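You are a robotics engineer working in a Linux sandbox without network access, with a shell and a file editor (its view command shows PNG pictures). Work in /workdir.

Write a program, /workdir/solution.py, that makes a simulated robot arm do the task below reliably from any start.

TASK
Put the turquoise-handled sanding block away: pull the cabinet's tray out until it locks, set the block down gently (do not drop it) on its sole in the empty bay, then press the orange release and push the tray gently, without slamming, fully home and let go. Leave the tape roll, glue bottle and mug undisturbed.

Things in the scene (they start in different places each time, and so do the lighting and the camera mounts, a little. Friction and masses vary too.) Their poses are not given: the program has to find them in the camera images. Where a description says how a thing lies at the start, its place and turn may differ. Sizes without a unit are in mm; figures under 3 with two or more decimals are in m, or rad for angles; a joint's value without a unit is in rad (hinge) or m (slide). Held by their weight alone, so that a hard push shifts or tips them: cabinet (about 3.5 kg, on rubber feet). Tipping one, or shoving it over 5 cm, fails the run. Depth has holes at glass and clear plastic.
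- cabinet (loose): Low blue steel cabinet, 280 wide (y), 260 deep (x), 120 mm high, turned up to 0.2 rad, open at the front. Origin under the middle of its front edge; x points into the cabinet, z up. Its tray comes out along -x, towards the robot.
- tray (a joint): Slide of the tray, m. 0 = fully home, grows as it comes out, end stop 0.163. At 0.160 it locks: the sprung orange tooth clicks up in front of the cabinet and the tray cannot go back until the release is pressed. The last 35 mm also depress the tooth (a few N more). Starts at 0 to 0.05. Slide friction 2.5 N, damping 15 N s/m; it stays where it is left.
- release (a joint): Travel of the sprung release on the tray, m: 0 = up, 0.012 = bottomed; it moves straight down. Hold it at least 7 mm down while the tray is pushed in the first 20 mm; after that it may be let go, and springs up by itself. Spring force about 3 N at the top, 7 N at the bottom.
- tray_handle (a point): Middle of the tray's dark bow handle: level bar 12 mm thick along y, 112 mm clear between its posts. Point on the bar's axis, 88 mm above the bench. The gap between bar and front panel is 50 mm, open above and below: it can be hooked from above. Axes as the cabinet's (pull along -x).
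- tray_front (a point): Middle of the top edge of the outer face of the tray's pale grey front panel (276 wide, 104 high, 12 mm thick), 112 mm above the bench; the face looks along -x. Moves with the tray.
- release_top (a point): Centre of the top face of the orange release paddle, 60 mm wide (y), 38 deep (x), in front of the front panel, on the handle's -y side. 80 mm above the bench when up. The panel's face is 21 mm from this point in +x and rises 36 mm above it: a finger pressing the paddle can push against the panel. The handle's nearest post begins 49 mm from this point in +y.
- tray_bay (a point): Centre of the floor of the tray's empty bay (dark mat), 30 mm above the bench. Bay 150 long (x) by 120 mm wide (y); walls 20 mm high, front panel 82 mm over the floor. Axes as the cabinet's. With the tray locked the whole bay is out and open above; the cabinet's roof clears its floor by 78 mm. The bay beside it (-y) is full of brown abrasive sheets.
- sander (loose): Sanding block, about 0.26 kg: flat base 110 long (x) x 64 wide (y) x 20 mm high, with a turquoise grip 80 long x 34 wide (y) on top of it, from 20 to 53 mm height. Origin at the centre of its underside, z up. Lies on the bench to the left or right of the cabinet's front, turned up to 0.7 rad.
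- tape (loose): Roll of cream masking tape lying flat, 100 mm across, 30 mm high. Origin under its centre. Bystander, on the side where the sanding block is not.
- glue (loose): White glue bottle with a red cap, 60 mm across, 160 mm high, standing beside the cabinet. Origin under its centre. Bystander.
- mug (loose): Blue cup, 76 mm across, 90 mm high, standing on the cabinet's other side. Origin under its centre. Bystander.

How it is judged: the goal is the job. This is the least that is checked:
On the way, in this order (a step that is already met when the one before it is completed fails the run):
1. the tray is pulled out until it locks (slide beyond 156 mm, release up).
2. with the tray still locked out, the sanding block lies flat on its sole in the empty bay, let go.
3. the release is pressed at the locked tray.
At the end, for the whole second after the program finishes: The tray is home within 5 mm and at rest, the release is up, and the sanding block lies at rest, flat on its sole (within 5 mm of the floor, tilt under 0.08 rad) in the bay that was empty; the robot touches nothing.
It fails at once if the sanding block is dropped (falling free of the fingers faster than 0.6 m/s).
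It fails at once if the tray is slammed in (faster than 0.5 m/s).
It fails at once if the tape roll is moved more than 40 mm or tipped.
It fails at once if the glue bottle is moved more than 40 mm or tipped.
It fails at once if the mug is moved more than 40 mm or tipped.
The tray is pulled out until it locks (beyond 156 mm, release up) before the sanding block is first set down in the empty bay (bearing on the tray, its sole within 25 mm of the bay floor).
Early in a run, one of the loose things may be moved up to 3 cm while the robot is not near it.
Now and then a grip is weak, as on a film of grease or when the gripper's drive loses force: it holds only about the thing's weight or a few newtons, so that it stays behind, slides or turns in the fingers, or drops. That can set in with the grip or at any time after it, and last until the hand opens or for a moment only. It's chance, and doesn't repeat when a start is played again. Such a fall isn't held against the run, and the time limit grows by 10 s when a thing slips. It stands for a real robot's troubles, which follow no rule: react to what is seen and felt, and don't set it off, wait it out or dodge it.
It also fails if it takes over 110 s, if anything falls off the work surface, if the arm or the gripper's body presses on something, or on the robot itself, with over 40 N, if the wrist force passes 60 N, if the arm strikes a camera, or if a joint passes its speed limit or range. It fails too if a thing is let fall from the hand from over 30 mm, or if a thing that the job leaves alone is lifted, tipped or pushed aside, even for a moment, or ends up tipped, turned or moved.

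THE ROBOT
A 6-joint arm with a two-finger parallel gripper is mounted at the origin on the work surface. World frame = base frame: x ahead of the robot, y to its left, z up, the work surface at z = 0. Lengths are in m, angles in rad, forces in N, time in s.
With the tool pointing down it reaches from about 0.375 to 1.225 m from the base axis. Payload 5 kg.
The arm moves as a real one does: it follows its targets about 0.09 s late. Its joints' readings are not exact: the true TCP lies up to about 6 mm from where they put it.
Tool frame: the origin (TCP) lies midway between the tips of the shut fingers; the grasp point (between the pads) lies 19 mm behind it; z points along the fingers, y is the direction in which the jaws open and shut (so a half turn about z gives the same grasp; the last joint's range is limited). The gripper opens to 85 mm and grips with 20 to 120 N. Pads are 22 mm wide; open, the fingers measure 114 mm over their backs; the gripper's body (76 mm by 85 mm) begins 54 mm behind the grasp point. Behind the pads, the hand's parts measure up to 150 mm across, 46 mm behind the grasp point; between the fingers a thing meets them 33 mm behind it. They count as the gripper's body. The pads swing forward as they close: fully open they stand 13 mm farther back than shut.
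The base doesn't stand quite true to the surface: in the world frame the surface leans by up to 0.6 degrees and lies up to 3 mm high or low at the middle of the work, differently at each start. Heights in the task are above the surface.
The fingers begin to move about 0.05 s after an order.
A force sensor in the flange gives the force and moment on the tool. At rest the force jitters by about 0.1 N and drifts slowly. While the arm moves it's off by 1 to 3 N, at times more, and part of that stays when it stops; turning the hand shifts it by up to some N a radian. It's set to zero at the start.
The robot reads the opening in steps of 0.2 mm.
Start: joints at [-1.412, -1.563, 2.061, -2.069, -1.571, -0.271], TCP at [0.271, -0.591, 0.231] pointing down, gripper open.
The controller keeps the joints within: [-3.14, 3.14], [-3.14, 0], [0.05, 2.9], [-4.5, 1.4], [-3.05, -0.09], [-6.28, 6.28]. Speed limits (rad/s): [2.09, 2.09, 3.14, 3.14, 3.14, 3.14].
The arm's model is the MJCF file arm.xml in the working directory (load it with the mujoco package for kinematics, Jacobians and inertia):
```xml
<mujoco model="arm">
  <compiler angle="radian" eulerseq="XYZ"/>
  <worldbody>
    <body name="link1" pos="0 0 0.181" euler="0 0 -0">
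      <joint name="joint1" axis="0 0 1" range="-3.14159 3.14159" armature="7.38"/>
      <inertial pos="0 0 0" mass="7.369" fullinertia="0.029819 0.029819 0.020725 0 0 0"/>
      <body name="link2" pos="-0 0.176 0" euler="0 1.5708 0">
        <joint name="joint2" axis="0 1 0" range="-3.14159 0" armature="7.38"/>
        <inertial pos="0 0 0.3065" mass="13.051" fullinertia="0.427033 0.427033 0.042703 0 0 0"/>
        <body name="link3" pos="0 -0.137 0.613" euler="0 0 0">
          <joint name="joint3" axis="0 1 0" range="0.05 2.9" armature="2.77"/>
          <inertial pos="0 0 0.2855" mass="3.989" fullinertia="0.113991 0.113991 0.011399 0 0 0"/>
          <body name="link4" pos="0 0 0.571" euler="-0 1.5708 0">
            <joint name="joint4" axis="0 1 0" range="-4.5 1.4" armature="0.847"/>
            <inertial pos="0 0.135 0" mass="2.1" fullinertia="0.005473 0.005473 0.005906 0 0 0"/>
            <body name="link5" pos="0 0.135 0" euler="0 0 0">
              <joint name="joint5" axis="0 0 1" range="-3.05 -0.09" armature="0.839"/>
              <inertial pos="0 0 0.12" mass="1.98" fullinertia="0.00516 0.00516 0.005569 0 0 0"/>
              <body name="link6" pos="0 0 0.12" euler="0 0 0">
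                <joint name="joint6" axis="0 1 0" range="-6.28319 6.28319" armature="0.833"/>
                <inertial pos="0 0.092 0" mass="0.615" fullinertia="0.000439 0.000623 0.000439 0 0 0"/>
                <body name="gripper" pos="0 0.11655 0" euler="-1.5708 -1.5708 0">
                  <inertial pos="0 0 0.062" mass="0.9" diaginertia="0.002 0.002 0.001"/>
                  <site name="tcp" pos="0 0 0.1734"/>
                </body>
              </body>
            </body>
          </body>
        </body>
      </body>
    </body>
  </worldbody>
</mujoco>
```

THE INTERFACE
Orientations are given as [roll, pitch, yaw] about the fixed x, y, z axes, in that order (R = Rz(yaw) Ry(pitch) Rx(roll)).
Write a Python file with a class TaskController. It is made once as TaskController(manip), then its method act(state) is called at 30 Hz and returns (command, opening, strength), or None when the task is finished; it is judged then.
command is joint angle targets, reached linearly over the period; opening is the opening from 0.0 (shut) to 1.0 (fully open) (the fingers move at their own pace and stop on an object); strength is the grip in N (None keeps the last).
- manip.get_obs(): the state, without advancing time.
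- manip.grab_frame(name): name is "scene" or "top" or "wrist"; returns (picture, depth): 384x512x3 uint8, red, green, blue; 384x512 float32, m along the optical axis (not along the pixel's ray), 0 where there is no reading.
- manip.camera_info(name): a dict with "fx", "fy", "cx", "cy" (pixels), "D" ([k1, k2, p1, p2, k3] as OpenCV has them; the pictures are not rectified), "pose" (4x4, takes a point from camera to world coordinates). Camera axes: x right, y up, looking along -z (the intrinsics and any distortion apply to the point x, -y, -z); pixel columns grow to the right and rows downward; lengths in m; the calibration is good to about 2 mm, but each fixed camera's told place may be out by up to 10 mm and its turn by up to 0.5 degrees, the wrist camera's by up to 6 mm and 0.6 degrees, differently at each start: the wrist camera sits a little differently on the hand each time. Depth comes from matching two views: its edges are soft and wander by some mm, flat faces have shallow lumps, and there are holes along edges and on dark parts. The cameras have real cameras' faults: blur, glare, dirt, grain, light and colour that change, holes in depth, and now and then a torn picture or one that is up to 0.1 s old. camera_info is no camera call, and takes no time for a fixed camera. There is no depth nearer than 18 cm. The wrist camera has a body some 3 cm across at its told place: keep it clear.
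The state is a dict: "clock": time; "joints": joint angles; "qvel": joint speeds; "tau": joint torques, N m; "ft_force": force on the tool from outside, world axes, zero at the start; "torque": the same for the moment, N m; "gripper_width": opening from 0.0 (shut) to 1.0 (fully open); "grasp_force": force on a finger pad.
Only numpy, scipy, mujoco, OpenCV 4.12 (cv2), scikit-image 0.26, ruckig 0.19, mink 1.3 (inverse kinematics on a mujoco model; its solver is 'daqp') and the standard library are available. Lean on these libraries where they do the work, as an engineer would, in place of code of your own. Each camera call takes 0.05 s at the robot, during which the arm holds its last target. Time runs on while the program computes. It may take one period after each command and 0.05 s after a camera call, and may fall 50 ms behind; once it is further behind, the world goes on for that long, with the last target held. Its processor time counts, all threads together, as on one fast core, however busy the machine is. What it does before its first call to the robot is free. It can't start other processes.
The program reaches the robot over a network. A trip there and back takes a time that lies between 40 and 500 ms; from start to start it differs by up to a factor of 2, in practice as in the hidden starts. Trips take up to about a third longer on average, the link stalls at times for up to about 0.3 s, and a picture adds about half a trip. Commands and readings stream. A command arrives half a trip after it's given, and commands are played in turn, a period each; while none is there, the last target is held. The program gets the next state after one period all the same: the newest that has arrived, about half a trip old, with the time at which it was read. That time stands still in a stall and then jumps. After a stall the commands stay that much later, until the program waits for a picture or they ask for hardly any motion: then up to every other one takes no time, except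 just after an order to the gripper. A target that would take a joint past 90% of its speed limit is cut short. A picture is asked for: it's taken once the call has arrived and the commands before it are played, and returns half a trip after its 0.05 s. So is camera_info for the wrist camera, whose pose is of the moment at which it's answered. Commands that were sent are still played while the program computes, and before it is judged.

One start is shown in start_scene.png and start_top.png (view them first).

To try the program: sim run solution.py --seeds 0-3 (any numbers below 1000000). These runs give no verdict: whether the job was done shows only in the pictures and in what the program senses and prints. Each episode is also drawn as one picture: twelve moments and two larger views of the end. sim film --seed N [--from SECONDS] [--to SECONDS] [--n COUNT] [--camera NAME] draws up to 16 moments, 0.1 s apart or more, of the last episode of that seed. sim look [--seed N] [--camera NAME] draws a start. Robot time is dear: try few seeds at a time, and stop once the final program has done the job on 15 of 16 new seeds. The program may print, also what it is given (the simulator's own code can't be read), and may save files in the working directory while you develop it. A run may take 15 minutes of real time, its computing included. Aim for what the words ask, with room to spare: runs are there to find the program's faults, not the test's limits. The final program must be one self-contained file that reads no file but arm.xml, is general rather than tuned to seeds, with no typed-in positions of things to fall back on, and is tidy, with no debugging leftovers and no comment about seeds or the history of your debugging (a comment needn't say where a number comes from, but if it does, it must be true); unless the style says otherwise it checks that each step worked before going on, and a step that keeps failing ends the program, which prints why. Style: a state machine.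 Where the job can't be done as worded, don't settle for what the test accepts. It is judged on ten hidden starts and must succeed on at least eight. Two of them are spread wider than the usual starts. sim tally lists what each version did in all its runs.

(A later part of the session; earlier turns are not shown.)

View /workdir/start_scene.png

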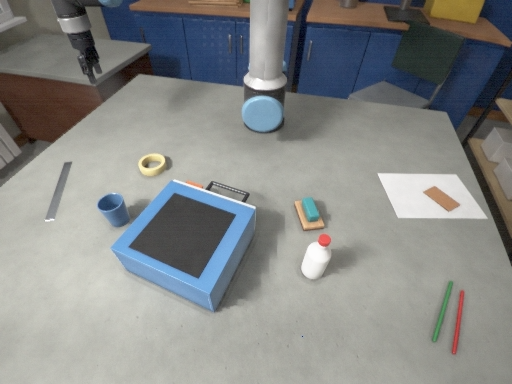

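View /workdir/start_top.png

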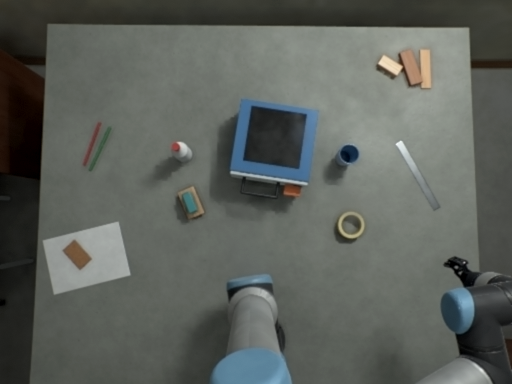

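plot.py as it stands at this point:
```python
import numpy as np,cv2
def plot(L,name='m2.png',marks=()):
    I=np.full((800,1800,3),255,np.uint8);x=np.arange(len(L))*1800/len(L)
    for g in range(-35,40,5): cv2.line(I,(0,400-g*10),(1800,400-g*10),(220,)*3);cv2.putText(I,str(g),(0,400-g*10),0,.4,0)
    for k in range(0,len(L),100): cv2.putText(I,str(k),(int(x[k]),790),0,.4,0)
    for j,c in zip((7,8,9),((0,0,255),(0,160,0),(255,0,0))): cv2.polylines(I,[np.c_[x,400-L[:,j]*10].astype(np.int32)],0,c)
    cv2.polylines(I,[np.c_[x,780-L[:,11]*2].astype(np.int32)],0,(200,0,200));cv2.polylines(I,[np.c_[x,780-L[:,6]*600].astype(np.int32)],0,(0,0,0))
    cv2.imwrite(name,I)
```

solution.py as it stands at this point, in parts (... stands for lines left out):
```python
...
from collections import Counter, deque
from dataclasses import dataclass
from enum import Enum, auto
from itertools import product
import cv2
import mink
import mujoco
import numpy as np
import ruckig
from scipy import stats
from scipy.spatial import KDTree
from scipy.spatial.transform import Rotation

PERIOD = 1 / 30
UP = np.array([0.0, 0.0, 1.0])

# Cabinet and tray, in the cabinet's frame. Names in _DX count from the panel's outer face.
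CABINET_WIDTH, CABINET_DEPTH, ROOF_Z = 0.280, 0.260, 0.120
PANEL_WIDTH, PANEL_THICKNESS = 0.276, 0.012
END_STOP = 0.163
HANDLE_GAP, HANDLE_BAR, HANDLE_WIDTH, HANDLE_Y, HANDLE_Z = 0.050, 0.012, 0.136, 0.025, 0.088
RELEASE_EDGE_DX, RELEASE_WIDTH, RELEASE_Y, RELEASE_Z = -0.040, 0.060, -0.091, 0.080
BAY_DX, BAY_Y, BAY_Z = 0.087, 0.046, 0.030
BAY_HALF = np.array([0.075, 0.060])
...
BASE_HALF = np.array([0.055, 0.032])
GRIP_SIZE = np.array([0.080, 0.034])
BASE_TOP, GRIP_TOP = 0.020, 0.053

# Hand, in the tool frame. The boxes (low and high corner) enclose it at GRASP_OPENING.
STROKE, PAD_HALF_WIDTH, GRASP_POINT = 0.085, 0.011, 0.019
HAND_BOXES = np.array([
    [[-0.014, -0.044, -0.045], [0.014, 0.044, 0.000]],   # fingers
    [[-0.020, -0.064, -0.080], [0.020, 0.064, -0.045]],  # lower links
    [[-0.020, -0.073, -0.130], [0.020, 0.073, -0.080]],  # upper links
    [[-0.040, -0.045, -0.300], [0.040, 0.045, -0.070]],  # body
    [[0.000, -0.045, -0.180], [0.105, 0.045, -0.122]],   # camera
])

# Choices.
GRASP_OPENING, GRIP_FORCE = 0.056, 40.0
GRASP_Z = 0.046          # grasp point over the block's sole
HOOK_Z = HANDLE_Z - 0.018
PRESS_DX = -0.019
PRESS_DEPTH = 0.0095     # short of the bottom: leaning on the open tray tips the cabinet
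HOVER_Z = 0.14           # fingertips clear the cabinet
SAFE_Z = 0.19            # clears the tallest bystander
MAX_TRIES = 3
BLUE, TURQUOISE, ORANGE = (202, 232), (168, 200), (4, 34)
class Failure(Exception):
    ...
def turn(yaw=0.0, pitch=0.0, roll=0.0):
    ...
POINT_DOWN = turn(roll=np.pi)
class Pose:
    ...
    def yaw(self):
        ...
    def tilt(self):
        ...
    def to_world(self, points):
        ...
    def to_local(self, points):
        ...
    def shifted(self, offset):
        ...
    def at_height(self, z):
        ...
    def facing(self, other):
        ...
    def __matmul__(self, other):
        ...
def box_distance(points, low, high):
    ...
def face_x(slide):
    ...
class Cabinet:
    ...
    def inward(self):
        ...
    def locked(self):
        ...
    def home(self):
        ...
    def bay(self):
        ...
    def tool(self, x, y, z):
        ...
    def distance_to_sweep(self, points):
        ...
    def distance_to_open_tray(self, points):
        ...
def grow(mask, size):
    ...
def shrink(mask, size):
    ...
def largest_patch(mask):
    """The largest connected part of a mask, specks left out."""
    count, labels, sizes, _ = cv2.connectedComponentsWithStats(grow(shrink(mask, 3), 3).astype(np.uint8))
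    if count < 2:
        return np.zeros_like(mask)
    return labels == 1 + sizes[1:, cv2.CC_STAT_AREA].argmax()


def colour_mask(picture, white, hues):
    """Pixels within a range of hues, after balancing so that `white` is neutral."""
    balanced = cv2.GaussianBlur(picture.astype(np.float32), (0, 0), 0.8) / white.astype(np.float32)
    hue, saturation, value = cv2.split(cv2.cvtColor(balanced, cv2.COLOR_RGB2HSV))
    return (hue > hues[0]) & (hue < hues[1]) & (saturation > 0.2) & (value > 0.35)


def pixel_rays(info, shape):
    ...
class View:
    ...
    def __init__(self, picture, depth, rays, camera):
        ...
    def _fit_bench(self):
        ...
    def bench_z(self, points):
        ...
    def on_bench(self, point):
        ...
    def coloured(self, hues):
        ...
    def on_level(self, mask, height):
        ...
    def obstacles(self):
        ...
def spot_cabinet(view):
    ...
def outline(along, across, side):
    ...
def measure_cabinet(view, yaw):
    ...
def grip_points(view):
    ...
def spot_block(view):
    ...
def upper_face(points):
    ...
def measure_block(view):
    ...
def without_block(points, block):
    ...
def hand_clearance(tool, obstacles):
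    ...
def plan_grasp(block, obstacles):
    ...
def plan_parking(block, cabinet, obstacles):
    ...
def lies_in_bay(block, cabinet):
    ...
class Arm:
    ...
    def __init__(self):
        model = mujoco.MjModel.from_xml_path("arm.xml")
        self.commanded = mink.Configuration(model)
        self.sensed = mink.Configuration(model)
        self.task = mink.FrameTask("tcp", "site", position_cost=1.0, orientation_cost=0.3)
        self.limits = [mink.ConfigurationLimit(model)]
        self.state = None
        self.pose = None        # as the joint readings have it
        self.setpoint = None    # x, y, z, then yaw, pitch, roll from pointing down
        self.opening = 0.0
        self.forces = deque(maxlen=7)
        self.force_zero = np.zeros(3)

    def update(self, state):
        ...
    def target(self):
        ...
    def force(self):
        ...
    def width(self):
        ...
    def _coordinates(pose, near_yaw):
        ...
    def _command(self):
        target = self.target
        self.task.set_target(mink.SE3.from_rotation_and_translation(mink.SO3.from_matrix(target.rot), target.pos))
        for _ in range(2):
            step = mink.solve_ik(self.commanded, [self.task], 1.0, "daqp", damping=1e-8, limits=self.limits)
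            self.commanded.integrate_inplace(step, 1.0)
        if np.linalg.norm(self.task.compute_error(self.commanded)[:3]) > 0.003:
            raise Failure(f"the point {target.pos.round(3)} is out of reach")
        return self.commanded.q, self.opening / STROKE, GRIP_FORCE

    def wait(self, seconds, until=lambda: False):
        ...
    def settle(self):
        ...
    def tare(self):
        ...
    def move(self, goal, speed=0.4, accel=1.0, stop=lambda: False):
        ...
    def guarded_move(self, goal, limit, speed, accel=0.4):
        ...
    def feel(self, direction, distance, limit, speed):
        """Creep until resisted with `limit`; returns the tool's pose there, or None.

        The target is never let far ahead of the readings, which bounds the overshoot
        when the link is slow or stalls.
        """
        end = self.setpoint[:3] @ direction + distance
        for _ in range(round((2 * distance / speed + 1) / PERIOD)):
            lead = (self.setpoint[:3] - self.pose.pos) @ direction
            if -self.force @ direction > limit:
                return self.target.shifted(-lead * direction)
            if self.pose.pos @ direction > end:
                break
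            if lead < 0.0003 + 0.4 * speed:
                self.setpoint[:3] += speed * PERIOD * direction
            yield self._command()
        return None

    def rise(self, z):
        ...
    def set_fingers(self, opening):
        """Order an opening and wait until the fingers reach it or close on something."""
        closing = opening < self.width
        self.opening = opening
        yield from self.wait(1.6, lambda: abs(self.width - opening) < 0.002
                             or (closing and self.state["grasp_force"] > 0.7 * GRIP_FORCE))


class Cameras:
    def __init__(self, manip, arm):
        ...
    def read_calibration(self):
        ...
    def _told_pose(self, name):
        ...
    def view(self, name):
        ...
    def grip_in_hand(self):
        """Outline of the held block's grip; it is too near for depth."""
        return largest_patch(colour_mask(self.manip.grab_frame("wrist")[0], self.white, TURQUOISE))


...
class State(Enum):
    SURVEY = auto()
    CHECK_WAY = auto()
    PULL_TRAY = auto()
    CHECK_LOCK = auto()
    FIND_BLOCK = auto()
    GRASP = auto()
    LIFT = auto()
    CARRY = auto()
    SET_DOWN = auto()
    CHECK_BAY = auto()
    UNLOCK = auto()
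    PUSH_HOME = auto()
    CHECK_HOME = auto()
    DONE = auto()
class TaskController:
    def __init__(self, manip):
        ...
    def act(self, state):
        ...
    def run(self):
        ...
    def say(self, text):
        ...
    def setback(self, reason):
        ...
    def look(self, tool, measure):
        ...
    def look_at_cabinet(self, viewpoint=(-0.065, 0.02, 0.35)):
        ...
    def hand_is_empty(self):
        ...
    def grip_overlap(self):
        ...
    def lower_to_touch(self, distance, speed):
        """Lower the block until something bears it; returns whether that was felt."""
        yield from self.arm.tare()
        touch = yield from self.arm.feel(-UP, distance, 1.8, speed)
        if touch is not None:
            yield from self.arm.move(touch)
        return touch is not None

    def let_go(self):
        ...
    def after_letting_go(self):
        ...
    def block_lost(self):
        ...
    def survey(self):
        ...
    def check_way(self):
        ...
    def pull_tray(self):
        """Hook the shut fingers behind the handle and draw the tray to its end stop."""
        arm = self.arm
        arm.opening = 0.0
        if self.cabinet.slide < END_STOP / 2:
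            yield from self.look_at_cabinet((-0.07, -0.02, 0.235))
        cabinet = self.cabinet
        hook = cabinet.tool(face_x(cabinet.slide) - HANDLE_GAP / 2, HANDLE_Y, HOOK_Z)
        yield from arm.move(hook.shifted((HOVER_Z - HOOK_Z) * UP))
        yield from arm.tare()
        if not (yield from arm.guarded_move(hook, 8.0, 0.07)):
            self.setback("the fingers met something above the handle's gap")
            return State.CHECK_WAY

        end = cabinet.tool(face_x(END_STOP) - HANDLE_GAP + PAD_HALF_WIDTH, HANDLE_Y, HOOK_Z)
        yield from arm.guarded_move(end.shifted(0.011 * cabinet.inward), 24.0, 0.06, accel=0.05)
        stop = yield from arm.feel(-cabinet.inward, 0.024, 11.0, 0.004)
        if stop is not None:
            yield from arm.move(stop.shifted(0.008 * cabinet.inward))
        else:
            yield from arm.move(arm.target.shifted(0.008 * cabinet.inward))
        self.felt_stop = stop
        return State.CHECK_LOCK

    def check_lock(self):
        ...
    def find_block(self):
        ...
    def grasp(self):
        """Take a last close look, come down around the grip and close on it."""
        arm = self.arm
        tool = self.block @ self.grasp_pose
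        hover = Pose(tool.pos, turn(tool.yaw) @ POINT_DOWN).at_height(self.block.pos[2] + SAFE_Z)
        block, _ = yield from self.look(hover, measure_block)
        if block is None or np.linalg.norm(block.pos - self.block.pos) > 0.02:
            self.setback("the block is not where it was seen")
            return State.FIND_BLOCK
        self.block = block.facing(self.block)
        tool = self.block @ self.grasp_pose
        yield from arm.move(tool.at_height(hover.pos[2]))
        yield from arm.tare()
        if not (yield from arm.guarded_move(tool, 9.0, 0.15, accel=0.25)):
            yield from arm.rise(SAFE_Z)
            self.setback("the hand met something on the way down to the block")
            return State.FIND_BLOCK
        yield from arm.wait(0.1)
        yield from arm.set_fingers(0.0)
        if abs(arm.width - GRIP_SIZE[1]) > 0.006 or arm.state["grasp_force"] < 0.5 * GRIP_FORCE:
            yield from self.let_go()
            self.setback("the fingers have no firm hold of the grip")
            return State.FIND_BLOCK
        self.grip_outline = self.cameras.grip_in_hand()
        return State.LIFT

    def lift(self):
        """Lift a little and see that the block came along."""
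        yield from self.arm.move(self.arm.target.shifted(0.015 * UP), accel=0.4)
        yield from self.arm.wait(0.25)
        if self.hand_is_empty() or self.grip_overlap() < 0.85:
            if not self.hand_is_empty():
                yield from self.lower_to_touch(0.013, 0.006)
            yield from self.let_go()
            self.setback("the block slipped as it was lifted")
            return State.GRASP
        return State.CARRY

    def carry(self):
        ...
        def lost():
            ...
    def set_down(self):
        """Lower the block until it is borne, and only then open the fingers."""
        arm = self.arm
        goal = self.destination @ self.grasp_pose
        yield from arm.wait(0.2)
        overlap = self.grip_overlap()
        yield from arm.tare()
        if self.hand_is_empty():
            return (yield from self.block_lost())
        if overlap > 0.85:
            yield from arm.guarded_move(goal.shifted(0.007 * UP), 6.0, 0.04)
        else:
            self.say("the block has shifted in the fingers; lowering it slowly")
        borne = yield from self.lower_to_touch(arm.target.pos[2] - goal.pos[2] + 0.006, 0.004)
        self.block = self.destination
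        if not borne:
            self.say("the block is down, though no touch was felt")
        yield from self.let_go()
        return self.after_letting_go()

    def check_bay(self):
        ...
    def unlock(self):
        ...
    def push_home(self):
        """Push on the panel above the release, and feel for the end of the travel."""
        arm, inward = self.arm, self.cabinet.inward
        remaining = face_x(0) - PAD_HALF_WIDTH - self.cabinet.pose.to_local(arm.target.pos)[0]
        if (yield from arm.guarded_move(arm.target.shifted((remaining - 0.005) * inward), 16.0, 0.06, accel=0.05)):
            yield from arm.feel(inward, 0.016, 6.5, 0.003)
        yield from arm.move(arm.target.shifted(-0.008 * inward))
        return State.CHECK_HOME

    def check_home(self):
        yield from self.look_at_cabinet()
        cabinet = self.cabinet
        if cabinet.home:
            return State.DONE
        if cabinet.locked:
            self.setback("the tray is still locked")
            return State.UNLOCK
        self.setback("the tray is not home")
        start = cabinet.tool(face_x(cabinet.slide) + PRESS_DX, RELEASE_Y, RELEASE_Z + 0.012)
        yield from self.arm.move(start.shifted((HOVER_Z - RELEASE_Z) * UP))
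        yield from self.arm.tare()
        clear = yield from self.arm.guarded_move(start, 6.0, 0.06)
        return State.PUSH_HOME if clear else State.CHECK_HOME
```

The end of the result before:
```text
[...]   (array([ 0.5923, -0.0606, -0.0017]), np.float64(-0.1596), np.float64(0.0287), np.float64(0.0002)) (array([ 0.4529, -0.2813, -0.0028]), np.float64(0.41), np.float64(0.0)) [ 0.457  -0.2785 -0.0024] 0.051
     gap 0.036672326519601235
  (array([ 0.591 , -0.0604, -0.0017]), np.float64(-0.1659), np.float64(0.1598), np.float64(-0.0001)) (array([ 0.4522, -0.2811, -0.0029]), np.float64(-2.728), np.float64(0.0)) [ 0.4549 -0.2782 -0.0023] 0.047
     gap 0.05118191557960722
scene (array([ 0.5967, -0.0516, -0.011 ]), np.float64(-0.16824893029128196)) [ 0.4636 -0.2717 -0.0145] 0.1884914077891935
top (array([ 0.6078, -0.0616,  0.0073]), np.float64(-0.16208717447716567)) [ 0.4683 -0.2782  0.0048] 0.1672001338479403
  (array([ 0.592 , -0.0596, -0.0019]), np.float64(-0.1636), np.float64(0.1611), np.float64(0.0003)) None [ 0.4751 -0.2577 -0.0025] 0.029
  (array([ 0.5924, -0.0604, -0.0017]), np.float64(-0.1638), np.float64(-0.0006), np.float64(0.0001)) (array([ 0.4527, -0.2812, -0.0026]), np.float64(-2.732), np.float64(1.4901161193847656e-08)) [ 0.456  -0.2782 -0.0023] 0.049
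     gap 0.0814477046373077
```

```bash
cd /workdir; cat solution.py devtail.py > dev.py; sim run dev.py --seeds 22,72
```

```text
seed 22: ran (55.21 s)
  peaks (forces smoothed over 0.04 s; joint_speed as a share of its limit): {'wrist_N': 29.4, 'joint_speed': 0.49}
  printed:
       cab (array([ 0.5942,  0.0264, -0.0053]), 0.065, 0.0222, -0.0)
       cab (array([ 0.5939,  0.0265, -0.005 ]), 0.0648, 0.0223, -0.0003)
       feel 11.1-14.1 (0.0095, array([-0.2125,  0.025 ,  0.07  ]))
       cab (array([ 0.5935,  0.0262, -0.0052]), 0.0646, 0.162, 0.0001)
    [ 16.6 s] the tray is locked out
       blk (array([ 0.5336, -0.3077, -0.0044]), 1.36, 0.0, 'bay', array([ 0.0037, -0.3754, -0.0293]))
       grasp [-0.012 -0.     0.027] [1. 0. 0.] 0.0223
       blk (array([ 0.5319, -0.3053, -0.0038]), -1.804, 0.0, 'bay', array([ 0.0022, -0.3729, -0.0286]))
       overlap 0.993 17400 0.0331 39.9
       overlap 0.914 17400 0.0331 39.9
       feel 32.3-34.1 (0.0058, array([-0.099 ,  0.046 ,  0.0582]))
       cab (array([ 0.5953,  0.026 , -0.0052]), 0.0709, 0.159, -0.0006)
       blk (array([0.5089, 0.0655, 0.0251]), 0.075, 0.0, 'bay', array([ 0.0007, -0.0004,  0.0003]))
    [ 36.9 s] the block lies in the bay
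       feel 40.6-42.0 (0.0062, array([-0.194 , -0.091 ,  0.0818]))
       feel 48.9-51.1 (0.0046, array([-0.0234, -0.091 ,  0.0918]))
       cab (array([ 0.5951,  0.0261, -0.0053]), 0.0706, -0.0006, -0.0003)
    [ 53.5 s] done: the block is in its bay and the tray is home
       /workdir/data/r_431151.pkl
seed 72: stopped at 17.02 s: the force at the wrist passed 60 N (17.02 s)
  peaks (forces smoothed over 0.04 s; joint_speed as a share of its limit): {'wrist_N': 61.32, 'joint_speed': 0.43}
  printed:
       cab (array([ 0.6473, -0.0556,  0.0019]), -0.1461, 0.0389, -0.0003)
    [  2.6 s] the block has to be moved out of the tray's way; trying again
       blk (array([ 0.4755, -0.1859,  0.0025]), -0.776, 0.0, 'bay', array([-0.187 , -0.1999, -0.0294]))
       grasp [-0.012 -0.     0.027] [1. 0. 0.] 0.0233
       blk (array([ 0.4712, -0.188 ,  0.0028]), 2.358, 0.0, 'bay', array([-0.1911, -0.2026, -0.0292]))
       overlap 0.986 16889 0.0331 40.0
       overlap 0.979 16889 0.0331 40.0
       feel 15.1-16.8 (0.0062, array([-0.1857, -0.2516,  0.0284]))
seed 22 drawn, picture: /workdir/pics/film_9_22.png
seed 72 drawn, picture: /workdir/pics/film_9_72.png
2 run
```

```bash
cd /workdir; cat > show.py <<'E'
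import sys,pickle,cv2,numpy as np
from plot import plot
L,fr=pickle.load(open(f'data/r_{sys.argv[1]}.pkl','rb'));plot(L)
I=[cv2.putText(cv2.resize(f[1][...,::-1],(384,288)),f"{f[3]['t']:.1f}",(5,20),0,.6,(0,255,255)) for f in fr];I+=[I[0]*0]*(-len(I)%5)
cv2.imwrite('m.png',np.vstack([np.hstack(I[k:k+5]) for k in range(0,len(I),5)]))
np.set_printoptions(precision=5,suppress=True,linewidth=200)
if len(sys.argv)>2: print(L[(L[:,0]>float(sys.argv[2]))&(L[:,0]<float(sys.argv[3]))][::int(sys.argv[4]) if len(sys.argv)>4 else 1,[0,3,4,5,6,7,8,9,10,11]])
E
python3 show.py 431151 33.9 34.8
```

View /workdir/m.png

View /workdir/m2.png

```text
[[33.9083   0.05229  0.49359  0.0659   0.05357  2.37074 -0.70389 -1.46851  0.38979 39.90802]
 [33.9417   0.05216  0.49356  0.06592  0.05344  2.38162 -0.51486 -1.46153  0.38979 39.9081 ]
 [33.975    0.05202  0.49358  0.06591  0.05331  2.35718 -0.60259 -1.35032  0.38979 39.9075 ]
 [34.025    0.05189  0.4936   0.0659   0.05313  2.32504 -0.65843  0.35444  0.38979 40.08857]
 [34.0583   0.05193  0.49365  0.06589  0.05303  2.03667  0.13695  1.71228  0.38979 40.26548]
 [34.0917   0.05217  0.49368  0.06589  0.05292  1.60094  0.54898  3.0069   0.38979 40.47224]
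 [34.125    0.05257  0.49372  0.06591  0.05282  1.82706  0.75337  4.66462  0.38979 40.69076]
 [34.125    0.05291  0.49372  0.06591  0.05282  1.82706  0.75337  4.66462  0.38979 40.69076]
 [34.1583   0.05303  0.49382  0.06589  0.05278  1.03984  1.19764  7.08397  0.38979 40.93564]
 [34.1917   0.05303  0.49384  0.06588  0.05267 -0.08735  2.15656  9.21822  0.38979 41.24115]
 [34.225    0.05303  0.4939   0.06589  0.05259 -0.34222  2.57035 11.36529  0.38979 41.51715]
 [34.2917   0.05303  0.49401  0.06589  0.05243 -0.64313  2.49273 11.20228  0.38979 41.46682]
 [34.325    0.05303  0.49402  0.06589  0.05235 -0.41083  2.42106 10.38095  0.38979 41.45826]
 [34.3583   0.05303  0.49402  0.0659   0.05241  1.30116  2.15049  9.06115  0.38979 41.2336 ]
 [34.3917   0.05303  0.49399  0.0659   0.05258  2.2261   1.91898  8.96798  0.38979 41.15303]
 [34.425    0.05303  0.49404  0.06589  0.05289  1.19352  1.01833  4.46502  0.38979 40.61851]
 [34.4417   0.05303  0.49398  0.06588  0.05294  2.08783  1.0564   3.51673  0.38979 40.41296]
 [34.4667   0.05303  0.4939   0.06592  0.05303  2.92485  0.14241  1.89673  0.38979 40.24816]
 [34.5      0.05303  0.49391  0.06588  0.05311  2.73894 -1.01499 -0.93231  0.3978  12.44406]
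 [34.5583   0.05303  0.49378  0.06588  0.05307  2.43496 -1.13149  0.43508  0.48857  0.     ]
 [34.5917   0.05303  0.49375  0.06587  0.05307  2.4569  -0.84485  0.88351  0.54464  0.     ]
 [34.625    0.05303  0.49375  0.06588  0.05306  2.20523 -0.63319  0.65868  0.60337  0.     ]
 [34.6583   0.05307  0.49373  0.06586  0.05303  2.25398 -0.68523  0.39766  0.65143  0.     ]
 [34.6917   0.05333  0.49371  0.06589  0.05303  2.32852 -0.87541  0.23832  0.65677  0.     ]
 [34.7      0.05403  0.49371  0.06586  0.05303  2.57612 -1.03544  0.46091  0.65944  0.     ]
 [34.7333   0.0554   0.49372  0.06586  0.05304  2.6654  -0.83287  0.61261  0.65944  0.     ]
 [34.7917   0.05766  0.49373  0.06587  0.05303  2.37262 -0.76345  0.16313  0.65944  0.     ]]
```

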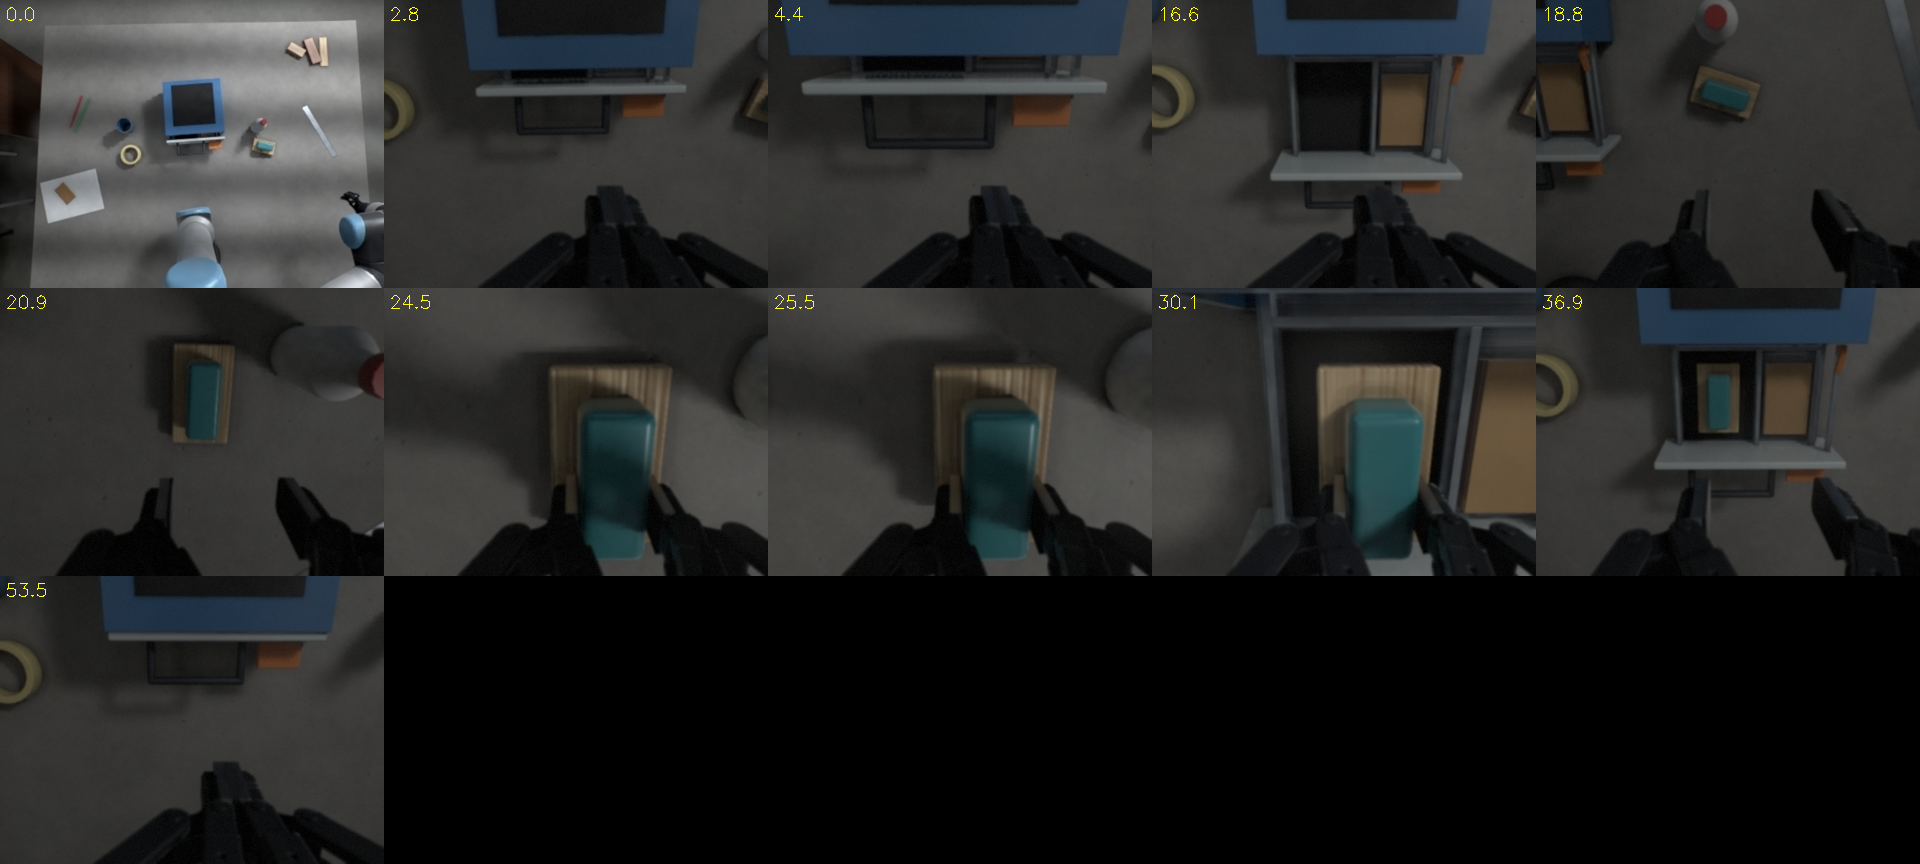

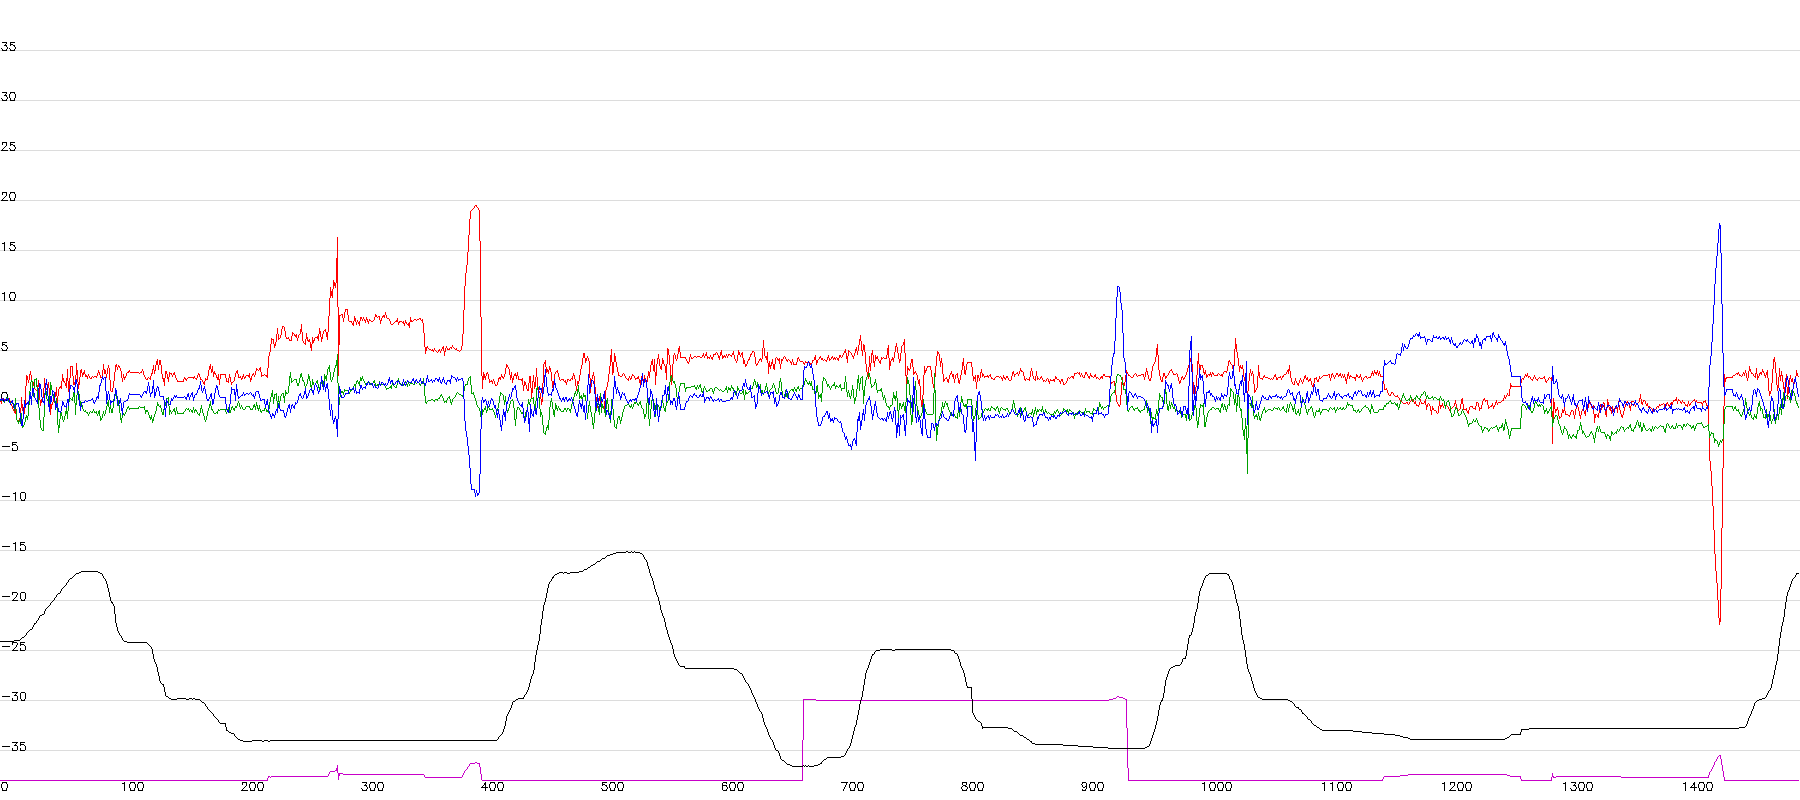

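```bash
cd /workdir; cat > ed.py <<'E'
def edit(*pairs):
    t=open('/workdir/solution.py').read()
    for a,b in pairs:
        assert t.count(a)==1,(t.count(a),a)
        t=t.replace(a,b)
    open('/workdir/solution.py','w').write(t)
    open('/workdir/dev.py','w').write(t+open('/workdir/devtail.py').read())
E
python3 - <<'E'
from ed import edit
edit(
("GRASP_OPENING, GRIP_FORCE = 0.056, 40.0","GRASP_OPENING = 0.060\nGRIP_FORCE = 40.0\nEASED_GRIP_FORCE = 20.0  # lets the block give in the fingers if it lands hard"),
("[[-0.014, -0.044, -0.045], [0.014, 0.044, 0.000]]","[[-0.014, -0.046, -0.045], [0.014, 0.046, 0.000]]"),
("[[-0.020, -0.064, -0.080], [0.020, 0.064, -0.045]]","[[-0.020, -0.066, -0.080], [0.020, 0.066, -0.045]]"),
("        self.opening = 0.0\n        self.forces","        self.opening, self.strength = 0.0, GRIP_FORCE\n        self.forces"),
("self.opening / STROKE, GRIP_FORCE","self.opening / STROKE, self.strength"),
("        self.opening = opening\n","        self.opening, self.strength = opening, GRIP_FORCE\n"),
("lead < 0.0003 + 0.4 * speed","lead < 0.00015 + 0.35 * speed"),
("""        return largest_patch(colour_mask(self.manip.grab_frame("wrist")[0], self.white, TURQUOISE))
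""","""        grip = largest_patch(colour_mask(self.manip.grab_frame("wrist")[0], self.white, TURQUOISE, dimmest=0.2))
        return convex_hull_image(grip) if grip.any() else grip
"""),
("import Rotation\n","import Rotation\nfrom skimage.morphology import convex_hull_image\n"),
("def colour_mask(picture, white, hues):","def colour_mask(picture, white, hues, dimmest=0.35):"),("(value > 0.35)","(value > dimmest)"),
('''        yield from self.arm.tare()
        touch = yield from self.arm.feel(-UP, distance, 1.8, speed)
        if touch is not None:
            yield from self.arm.move(touch)
        return touch is not None
''','''        arm = self.arm
        lowest = arm.target.pos[2] - distance
        arm.strength = EASED_GRIP_FORCE
        yield from arm.tare()
        for _ in range(MAX_TRIES):
            touch = yield from arm.feel(-UP, arm.target.pos[2] - lowest, 1.3, speed)
            if touch is None:
                return False
            yield from arm.move(touch.shifted(-0.0001 * UP))
            yield from arm.wait(0.3)
            if arm.force[2] > 1.0:
                return True
        return False
'''),
("self.grip_overlap() < 0.85","self.grip_overlap() < 0.93"),
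("shifted(0.015 * UP), accel=0.4)","shifted(0.010 * UP), accel=0.4)"),
("lower_to_touch(0.013, 0.006)","lower_to_touch(0.010, 0.002)"),
("overlap > 0.85","overlap > 0.9"),("goal.shifted(0.007 * UP), 6.0, 0.04)","goal.shifted(0.0045 * UP), 6.0, 0.04, accel=0.08)"),
("""        if overlap > 0.9:
""","""        in_place = overlap > 0.9
        if in_place:
"""),
("borne = yield from self.lower_to_touch(arm.target.pos[2] - goal.pos[2] + 0.006, 0.004)","""distance = arm.target.pos[2] - goal.pos[2] + 0.005
        borne = yield from self.lower_to_touch(distance, 0.0015 if in_place else 0.0025)"""),
("0.024, 11.0, 0.004)","0.024, 10.0, 0.0035)"),
("remaining - 0.005","remaining - 0.004"),("0.016, 6.5, 0.003","0.016, 6.0, 0.002"),
)
E
sim run dev.py --seeds 72,75,11,46,80,24
```

```text
seed 72: ran (75.88 s)
  peaks (forces smoothed over 0.04 s; joint_speed as a share of its limit): {'wrist_N': 20.6, 'joint_speed': 0.47}
  printed:
       cab (array([ 0.6473, -0.0556,  0.0019]), -0.1461, 0.0389, -0.0003)
    [  2.6 s] the block has to be moved out of the tray's way; trying again
       blk (array([ 0.4755, -0.186 ,  0.0023]), -0.791, 0.0, 'bay', array([-0.1871, -0.2   , -0.0296]))
       grasp [-0.012 -0.     0.027] [1. 0. 0.] 0.0213
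       blk (array([ 0.4711, -0.1883,  0.0028]), -0.782, 0.0, 'bay', array([-0.1911, -0.2029, -0.0292]))
       overlap 0.989 18630 0.0331 40.0
       overlap 0.989 18630 0.0331 40.0
       feel 15.3-17.8 (0.0035, array([-0.1856, -0.2515,  0.0284]))
       cab (array([ 0.6469, -0.0556,  0.0019]), -0.1462, 0.0359, -0.0002)
       cab (array([ 0.6461, -0.0554,  0.0023]), -0.1464, 0.0353, -0.0002)
       feel 28.9-34.2 (0.0151, array([-0.2181,  0.025 ,  0.07  ]))
       cab (array([ 0.6464, -0.0558,  0.0019]), -0.1413, 0.1622, -0.0003)
    [ 36.7 s] the tray is locked out
       blk (array([ 0.4341, -0.2835,  0.0026]), 2.347, 0.0, 'bay', array([-0.0866, -0.3013, -0.0292]))
       grasp [ 0.    -0.     0.027] [1. 0. 0.] 0.0529
       blk (array([ 0.4315, -0.2834,  0.0031]), 2.361, 0.0, 'bay', array([-0.0892, -0.3016, -0.0287]))
       overlap 0.991 17316 0.0331 40.0
       overlap 0.972 17316 0.0331 40.0
       feel 50.7-53.5 (0.004, array([-0.0872,  0.046 ,  0.0575]))
       cab (array([ 0.6419, -0.0553,  0.0019]), -0.1415, 0.1582, -0.0007)
       blk (array([0.5638, 0.0011, 0.032 ]), -0.133, 0.0, 'bay', array([-0.002 , -0.0012,  0.0001]))
    [ 56.6 s] the block lies in the bay
       feel 60.1-62.5 (0.0127, array([-0.194 , -0.091 ,  0.0753]))
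       feel 69.4-71.8 (0.0036, array([-0.0234, -0.091 ,  0.0853]))
       cab (array([ 0.6417, -0.0551,  0.0019]), -0.1417, 0.0004, -0.0002)
    [ 74.2 s] done: the block is in its bay and the tray is home
       /workdir/data/r_444494.pkl
seed 75: ran (57.63 s)
  peaks (forces smoothed over 0.04 s; joint_speed as a share of its limit): {'wrist_N': 22.61, 'joint_speed': 0.44}
  printed:
       cab (array([ 0.5592, -0.0159, -0.0043]), 0.0821, 0.0471, -0.0003)
       cab (array([ 0.5589, -0.0156, -0.0042]), 0.0815, 0.0474, -0.0001)
       feel 10.8-13.6 (0.007, array([-0.21 ,  0.025,  0.07 ]))
       cab (array([ 0.5577, -0.0161, -0.0041]), 0.0811, 0.1617, 0.0002)
    [ 16.1 s] the tray is locked out
       blk (array([ 0.5436, -0.4122, -0.0064]), 1.092, 0.0, 'bay', array([ 0.0353, -0.4397, -0.0322]))
       grasp [ 0.    -0.     0.027] [1. 0. 0.] 0.0264
       blk (array([ 0.5397, -0.4113, -0.0063]), -2.03, 0.0, 'bay', array([ 0.0314, -0.4385, -0.0321]))
       overlap 0.992 15336 0.0331 40.3
       overlap 0.919 15336 0.0331 40.3
       feel 32.3-35.1 (0.0037, array([-0.0867,  0.046 ,  0.0578]))
       cab (array([ 0.5634, -0.0157, -0.0042]), 0.0805, 0.162, -0.0002)
       blk (array([0.4745, 0.0246, 0.0262]), -3.054, 0.0, 'bay', array([0.0016, 0.0013, 0.0004]))
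    [ 38.3 s] the block lies in the bay
       feel 42.2-44.2 (0.0096, array([-0.194 , -0.091 ,  0.0784]))
       feel 51.1-53.4 (0.0029, array([-0.0241, -0.091 ,  0.0884]))
       cab (array([ 0.5647, -0.0155, -0.0042]), 0.08, 0.0021, 0.0003)
    [ 55.8 s] done: the block is in its bay and the tray is home
       /workdir/data/r_462687.pkl
seed 11: ran (63.42 s)
  peaks (forces smoothed over 0.04 s; joint_speed as a share of its limit): {'wrist_N': 19.13, 'joint_speed': 0.44}
  printed:
       cab (array([ 0.5791, -0.0081, -0.0055]), -0.1876, 0.0077, -0.0003)
       cab (array([ 0.5789, -0.0073, -0.0056]), -0.1875, 0.0067, -0.0003)
       feel 11.1-13.4 (0.0054, array([-0.2084,  0.025 ,  0.07  ]))
       cab (array([ 0.5784, -0.0079, -0.0056]), -0.1873, 0.1614, -0.0004)
    [ 15.9 s] the tray is locked out
       blk (array([ 0.4242,  0.3517, -0.0072]), 3.127, 0.0, 'bay', array([-0.1381,  0.2786, -0.0316]))
       grasp [ 0.    -0.     0.027] [1. 0. 0.] inf
       blk (array([ 0.4252,  0.3531, -0.0071]), 3.115, 0.0, 'bay', array([-0.1374,  0.2802, -0.0315]))
       overlap 0.833 15691 0.0338 5.8
       feel 24.4-24.6 (-0.0001, array([-0.2238,  0.3262,  0.0356]))
    [ 26.5 s] the block slipped as it was lifted; trying again
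       blk (array([ 0.4253,  0.3503, -0.0071]), 3.121, 0.0, 'bay', array([-0.1368,  0.2775, -0.0315]))
       overlap 0.997 15715 0.0331 40.0
       overlap 0.988 15715 0.0331 40.0
       feel 38.1-41.1 (0.0042, array([-0.0864,  0.046 ,  0.0573]))
       cab (array([ 0.5846, -0.0093, -0.0055]), -0.187, 0.1611, -0.0009)
       blk (array([0.5077, 0.0481, 0.0242]), 2.963, 0.0, 'bay', array([-0.    , -0.0039, -0.0003]))
    [ 44.1 s] the block lies in the bay
       feel 48.0-49.7 (0.0087, array([-0.194 , -0.091 ,  0.0793]))
       feel 56.6-59.3 (0.004, array([-0.023 , -0.091 ,  0.0893]))
       cab (array([ 0.5848, -0.0094, -0.0055]), -0.1867, 0.0, -0.0004)
    [ 61.7 s] done: the block is in its bay and the tray is home
       /workdir/data/r_423639.pkl
seed 46: ran (60.53 s)
  peaks (forces smoothed over 0.04 s; joint_speed as a share of its limit): {'wrist_N': 18.69, 'joint_speed': 0.43}
  printed:
       cab (array([ 0.6134, -0.0721, -0.0005]), 0.0602, 0.0456, -0.0001)
       cab (array([ 0.6126, -0.0723, -0.0003]), 0.0597, 0.0459, -0.0002)
       feel 10.3-15.6 (0.0155, array([-0.2185,  0.025 ,  0.07  ]))
       cab (array([ 0.6121, -0.0718, -0.0007]), 0.0594, 0.1604, -0.0001)
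    [ 18.1 s] the tray is locked out
       blk (array([ 0.469 ,  0.2408, -0.0028]), -1.883, 0.0, 'bay', array([-0.0349,  0.2745, -0.0321]))
       grasp [ 0.    -0.     0.027] [1. 0. 0.] inf
       blk (array([ 0.4652,  0.2409, -0.0033]), -1.871, 0.0, 'bay', array([-0.0387,  0.2749, -0.0326]))
       overlap 0.999 16661 0.0331 39.9
       overlap 0.974 16661 0.0331 39.9
       feel 32.9-36.3 (0.0046, array([-0.0854,  0.046 ,  0.0569]))
       cab None
       cab None
       cab (array([ 0.6085, -0.0719, -0.0008]), 0.059, 0.1614, 0.0004)
       blk (array([ 0.5214, -0.0297,  0.0286]), 0.058, 0.0, 'bay', array([ 0.002 ,  0.0013, -0.0006]))
    [ 41.7 s] the block lies in the bay
       feel 45.6-47.5 (0.0096, array([-0.194 , -0.091 ,  0.0784]))
       feel 54.4-56.4 (0.0027, array([-0.0243, -0.091 ,  0.0884]))
       cab (array([ 0.6094, -0.0722, -0.0007]), 0.0586, 0.0003, 0.0001)
    [ 58.8 s] done: the block is in its bay and the tray is home
       /workdir/data/r_441798.pkl
seed 80: stopped at 110.01 s: out of time (110.01 s, 0.54 s of it while the program computed)
  peaks (forces smoothed over 0.04 s; joint_speed as a share of its limit): {'wrist_N': 18.16, 'joint_speed': 0.63}
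  printed:
       cab (array([ 0.6399, -0.0989, -0.0028]), 0.0474, 0.0298, 0.0001)
    [  2.6 s] the block has to be moved out of the tray's way; trying again
       blk (array([ 0.4207, -0.2943, -0.0057]), 1.436, 0.0, 'bay', array([-0.2734, -0.2308, -0.0329]))
       grasp [ 0.    -0.     0.027] [1. 0. 0.] 0.1029
       blk (array([ 0.415 , -0.2969, -0.0053]), -1.707, 0.0, 'bay', array([-0.2792, -0.2332, -0.0326]))
       overlap 0.982 16924 0.0331 39.9
       overlap 0.987 16924 0.0334 31.1
       feel 16.4-19.4 (0.0042, array([-0.2311, -0.2447,  0.0244]))
       cab (array([ 0.6395, -0.0988, -0.0029]), 0.0457, 0.0292, -0.0003)
       cab (array([ 0.6405, -0.0991, -0.0027]), 0.0447, 0.029, -0.0001)
       feel 31.2-35.1 (0.0117, array([-0.2147,  0.025 ,  0.07  ]))
       cab (array([ 0.6383, -0.0988, -0.0031]), 0.0437, 0.1613, -0.0002)
    [ 37.6 s] the tray is locked out
       blk (array([ 0.4238, -0.3505, -0.0061]), 1.435, 0.0, 'bay', array([-0.1405, -0.2881, -0.033 ]))
       grasp [ 0.    -0.     0.027] [1. 0. 0.] 0.0349
       blk (array([ 0.4159, -0.3523, -0.0057]), 1.438, 0.0, 'bay', array([-0.1484, -0.2895, -0.0325]))
       overlap 0.995 16495 0.0331 39.9
       overlap 0.93 16495 0.0331 40.0
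       feel 52.7-54.8 (0.0028, array([-0.0863,  0.046 ,  0.0587]))
       cab (array([ 0.6401, -0.0988, -0.0031]), 0.0427, 0.155, -0.0004)
       blk (array([ 0.552 , -0.0515,  0.0276]), 0.048, 0.0, 'bay', array([-0.006 ,  0.005 ,  0.0008]))
    [ 57.9 s] the tray has not stayed locked; trying again
       feel 62.1-66.0 (0.0119, array([-0.2149,  0.025 ,  0.07  ]))
       cab (array([ 0.6394, -0.0987, -0.0032]), 0.0416, 0.1621, -0.0005)
    [ 68.5 s] the tray is locked out
       blk (array([ 0.5502, -0.0522,  0.0274]), -3.097, 0.0, 'bay', array([0.0001, 0.0042, 0.0006]))
       grasp [ 0.    -0.     0.027] [1. 0. 0.] 0.0144
       blk (array([ 0.5513, -0.0525,  0.0276]), 0.052, 0.0, 'bay', array([0.0013, 0.0038, 0.0007]))
       overlap 0.997 17272 0.0331 39.9
       overlap 0.993 17272 0.0331 39.9
       feel 80.8-83.0 (0.003, array([-0.0871,  0.046 ,  0.0585]))
       feel 83.4-83.7 (0.0, array([-0.0871,  0.046 ,  0.0584]))
       cab (array([ 0.64  , -0.0987, -0.0032]), 0.0406, 0.1556, -0.0008)
       blk (array([ 0.5502, -0.051 ,  0.0276]), -3.072, 0.0, 'bay', array([-0.0072,  0.0053,  0.0008]))
    [ 86.7 s] the tray has not stayed locked; trying again
       feel 90.9-95.1 (0.0125, array([-0.2155,  0.025 ,  0.07  ]))
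       cab (array([ 0.6391, -0.0987, -0.0031]), 0.0397, 0.1622, -0.0004)
    [ 97.6 s] the tray is locked out
       blk (array([ 0.5483, -0.0511,  0.0272]), 0.034, 0.0, 'bay', array([-0.001 ,  0.0051,  0.0003]))
       grasp [ 0.    -0.     0.027] [1. 0. 0.] 0.0133
       blk (array([ 0.5484, -0.0525,  0.0275]), 0.041, 0.0, 'bay', array([-0.0009,  0.0037,  0.0006]))
       overlap 0.998 17504 0.0331 39.9
       overlap 0.992 17504 0.0331 39.9
seed 24: ran (6.89 s)
  peaks (forces smoothed over 0.04 s; joint_speed as a share of its limit): {'wrist_N': 1.72, 'joint_speed': 0.44}
  printed:
       cab None
       cab None
       cab None
    [  5.2 s] giving up in CHECK_WAY: the wrist camera cannot make out the cabinet's front
       /workdir/data/r_435946.pkl
seed 11 drawn, picture: /workdir/pics/film_15_11.png
seed 24 drawn, picture: /workdir/pics/film_15_24.png
seed 46 drawn, picture: /workdir/pics/film_15_46.png
seed 72 drawn, picture: /workdir/pics/film_15_72.png
seed 75 drawn, picture: /workdir/pics/film_15_75.png
seed 80 drawn, picture: /workdir/pics/film_15_80.png
6 run
```

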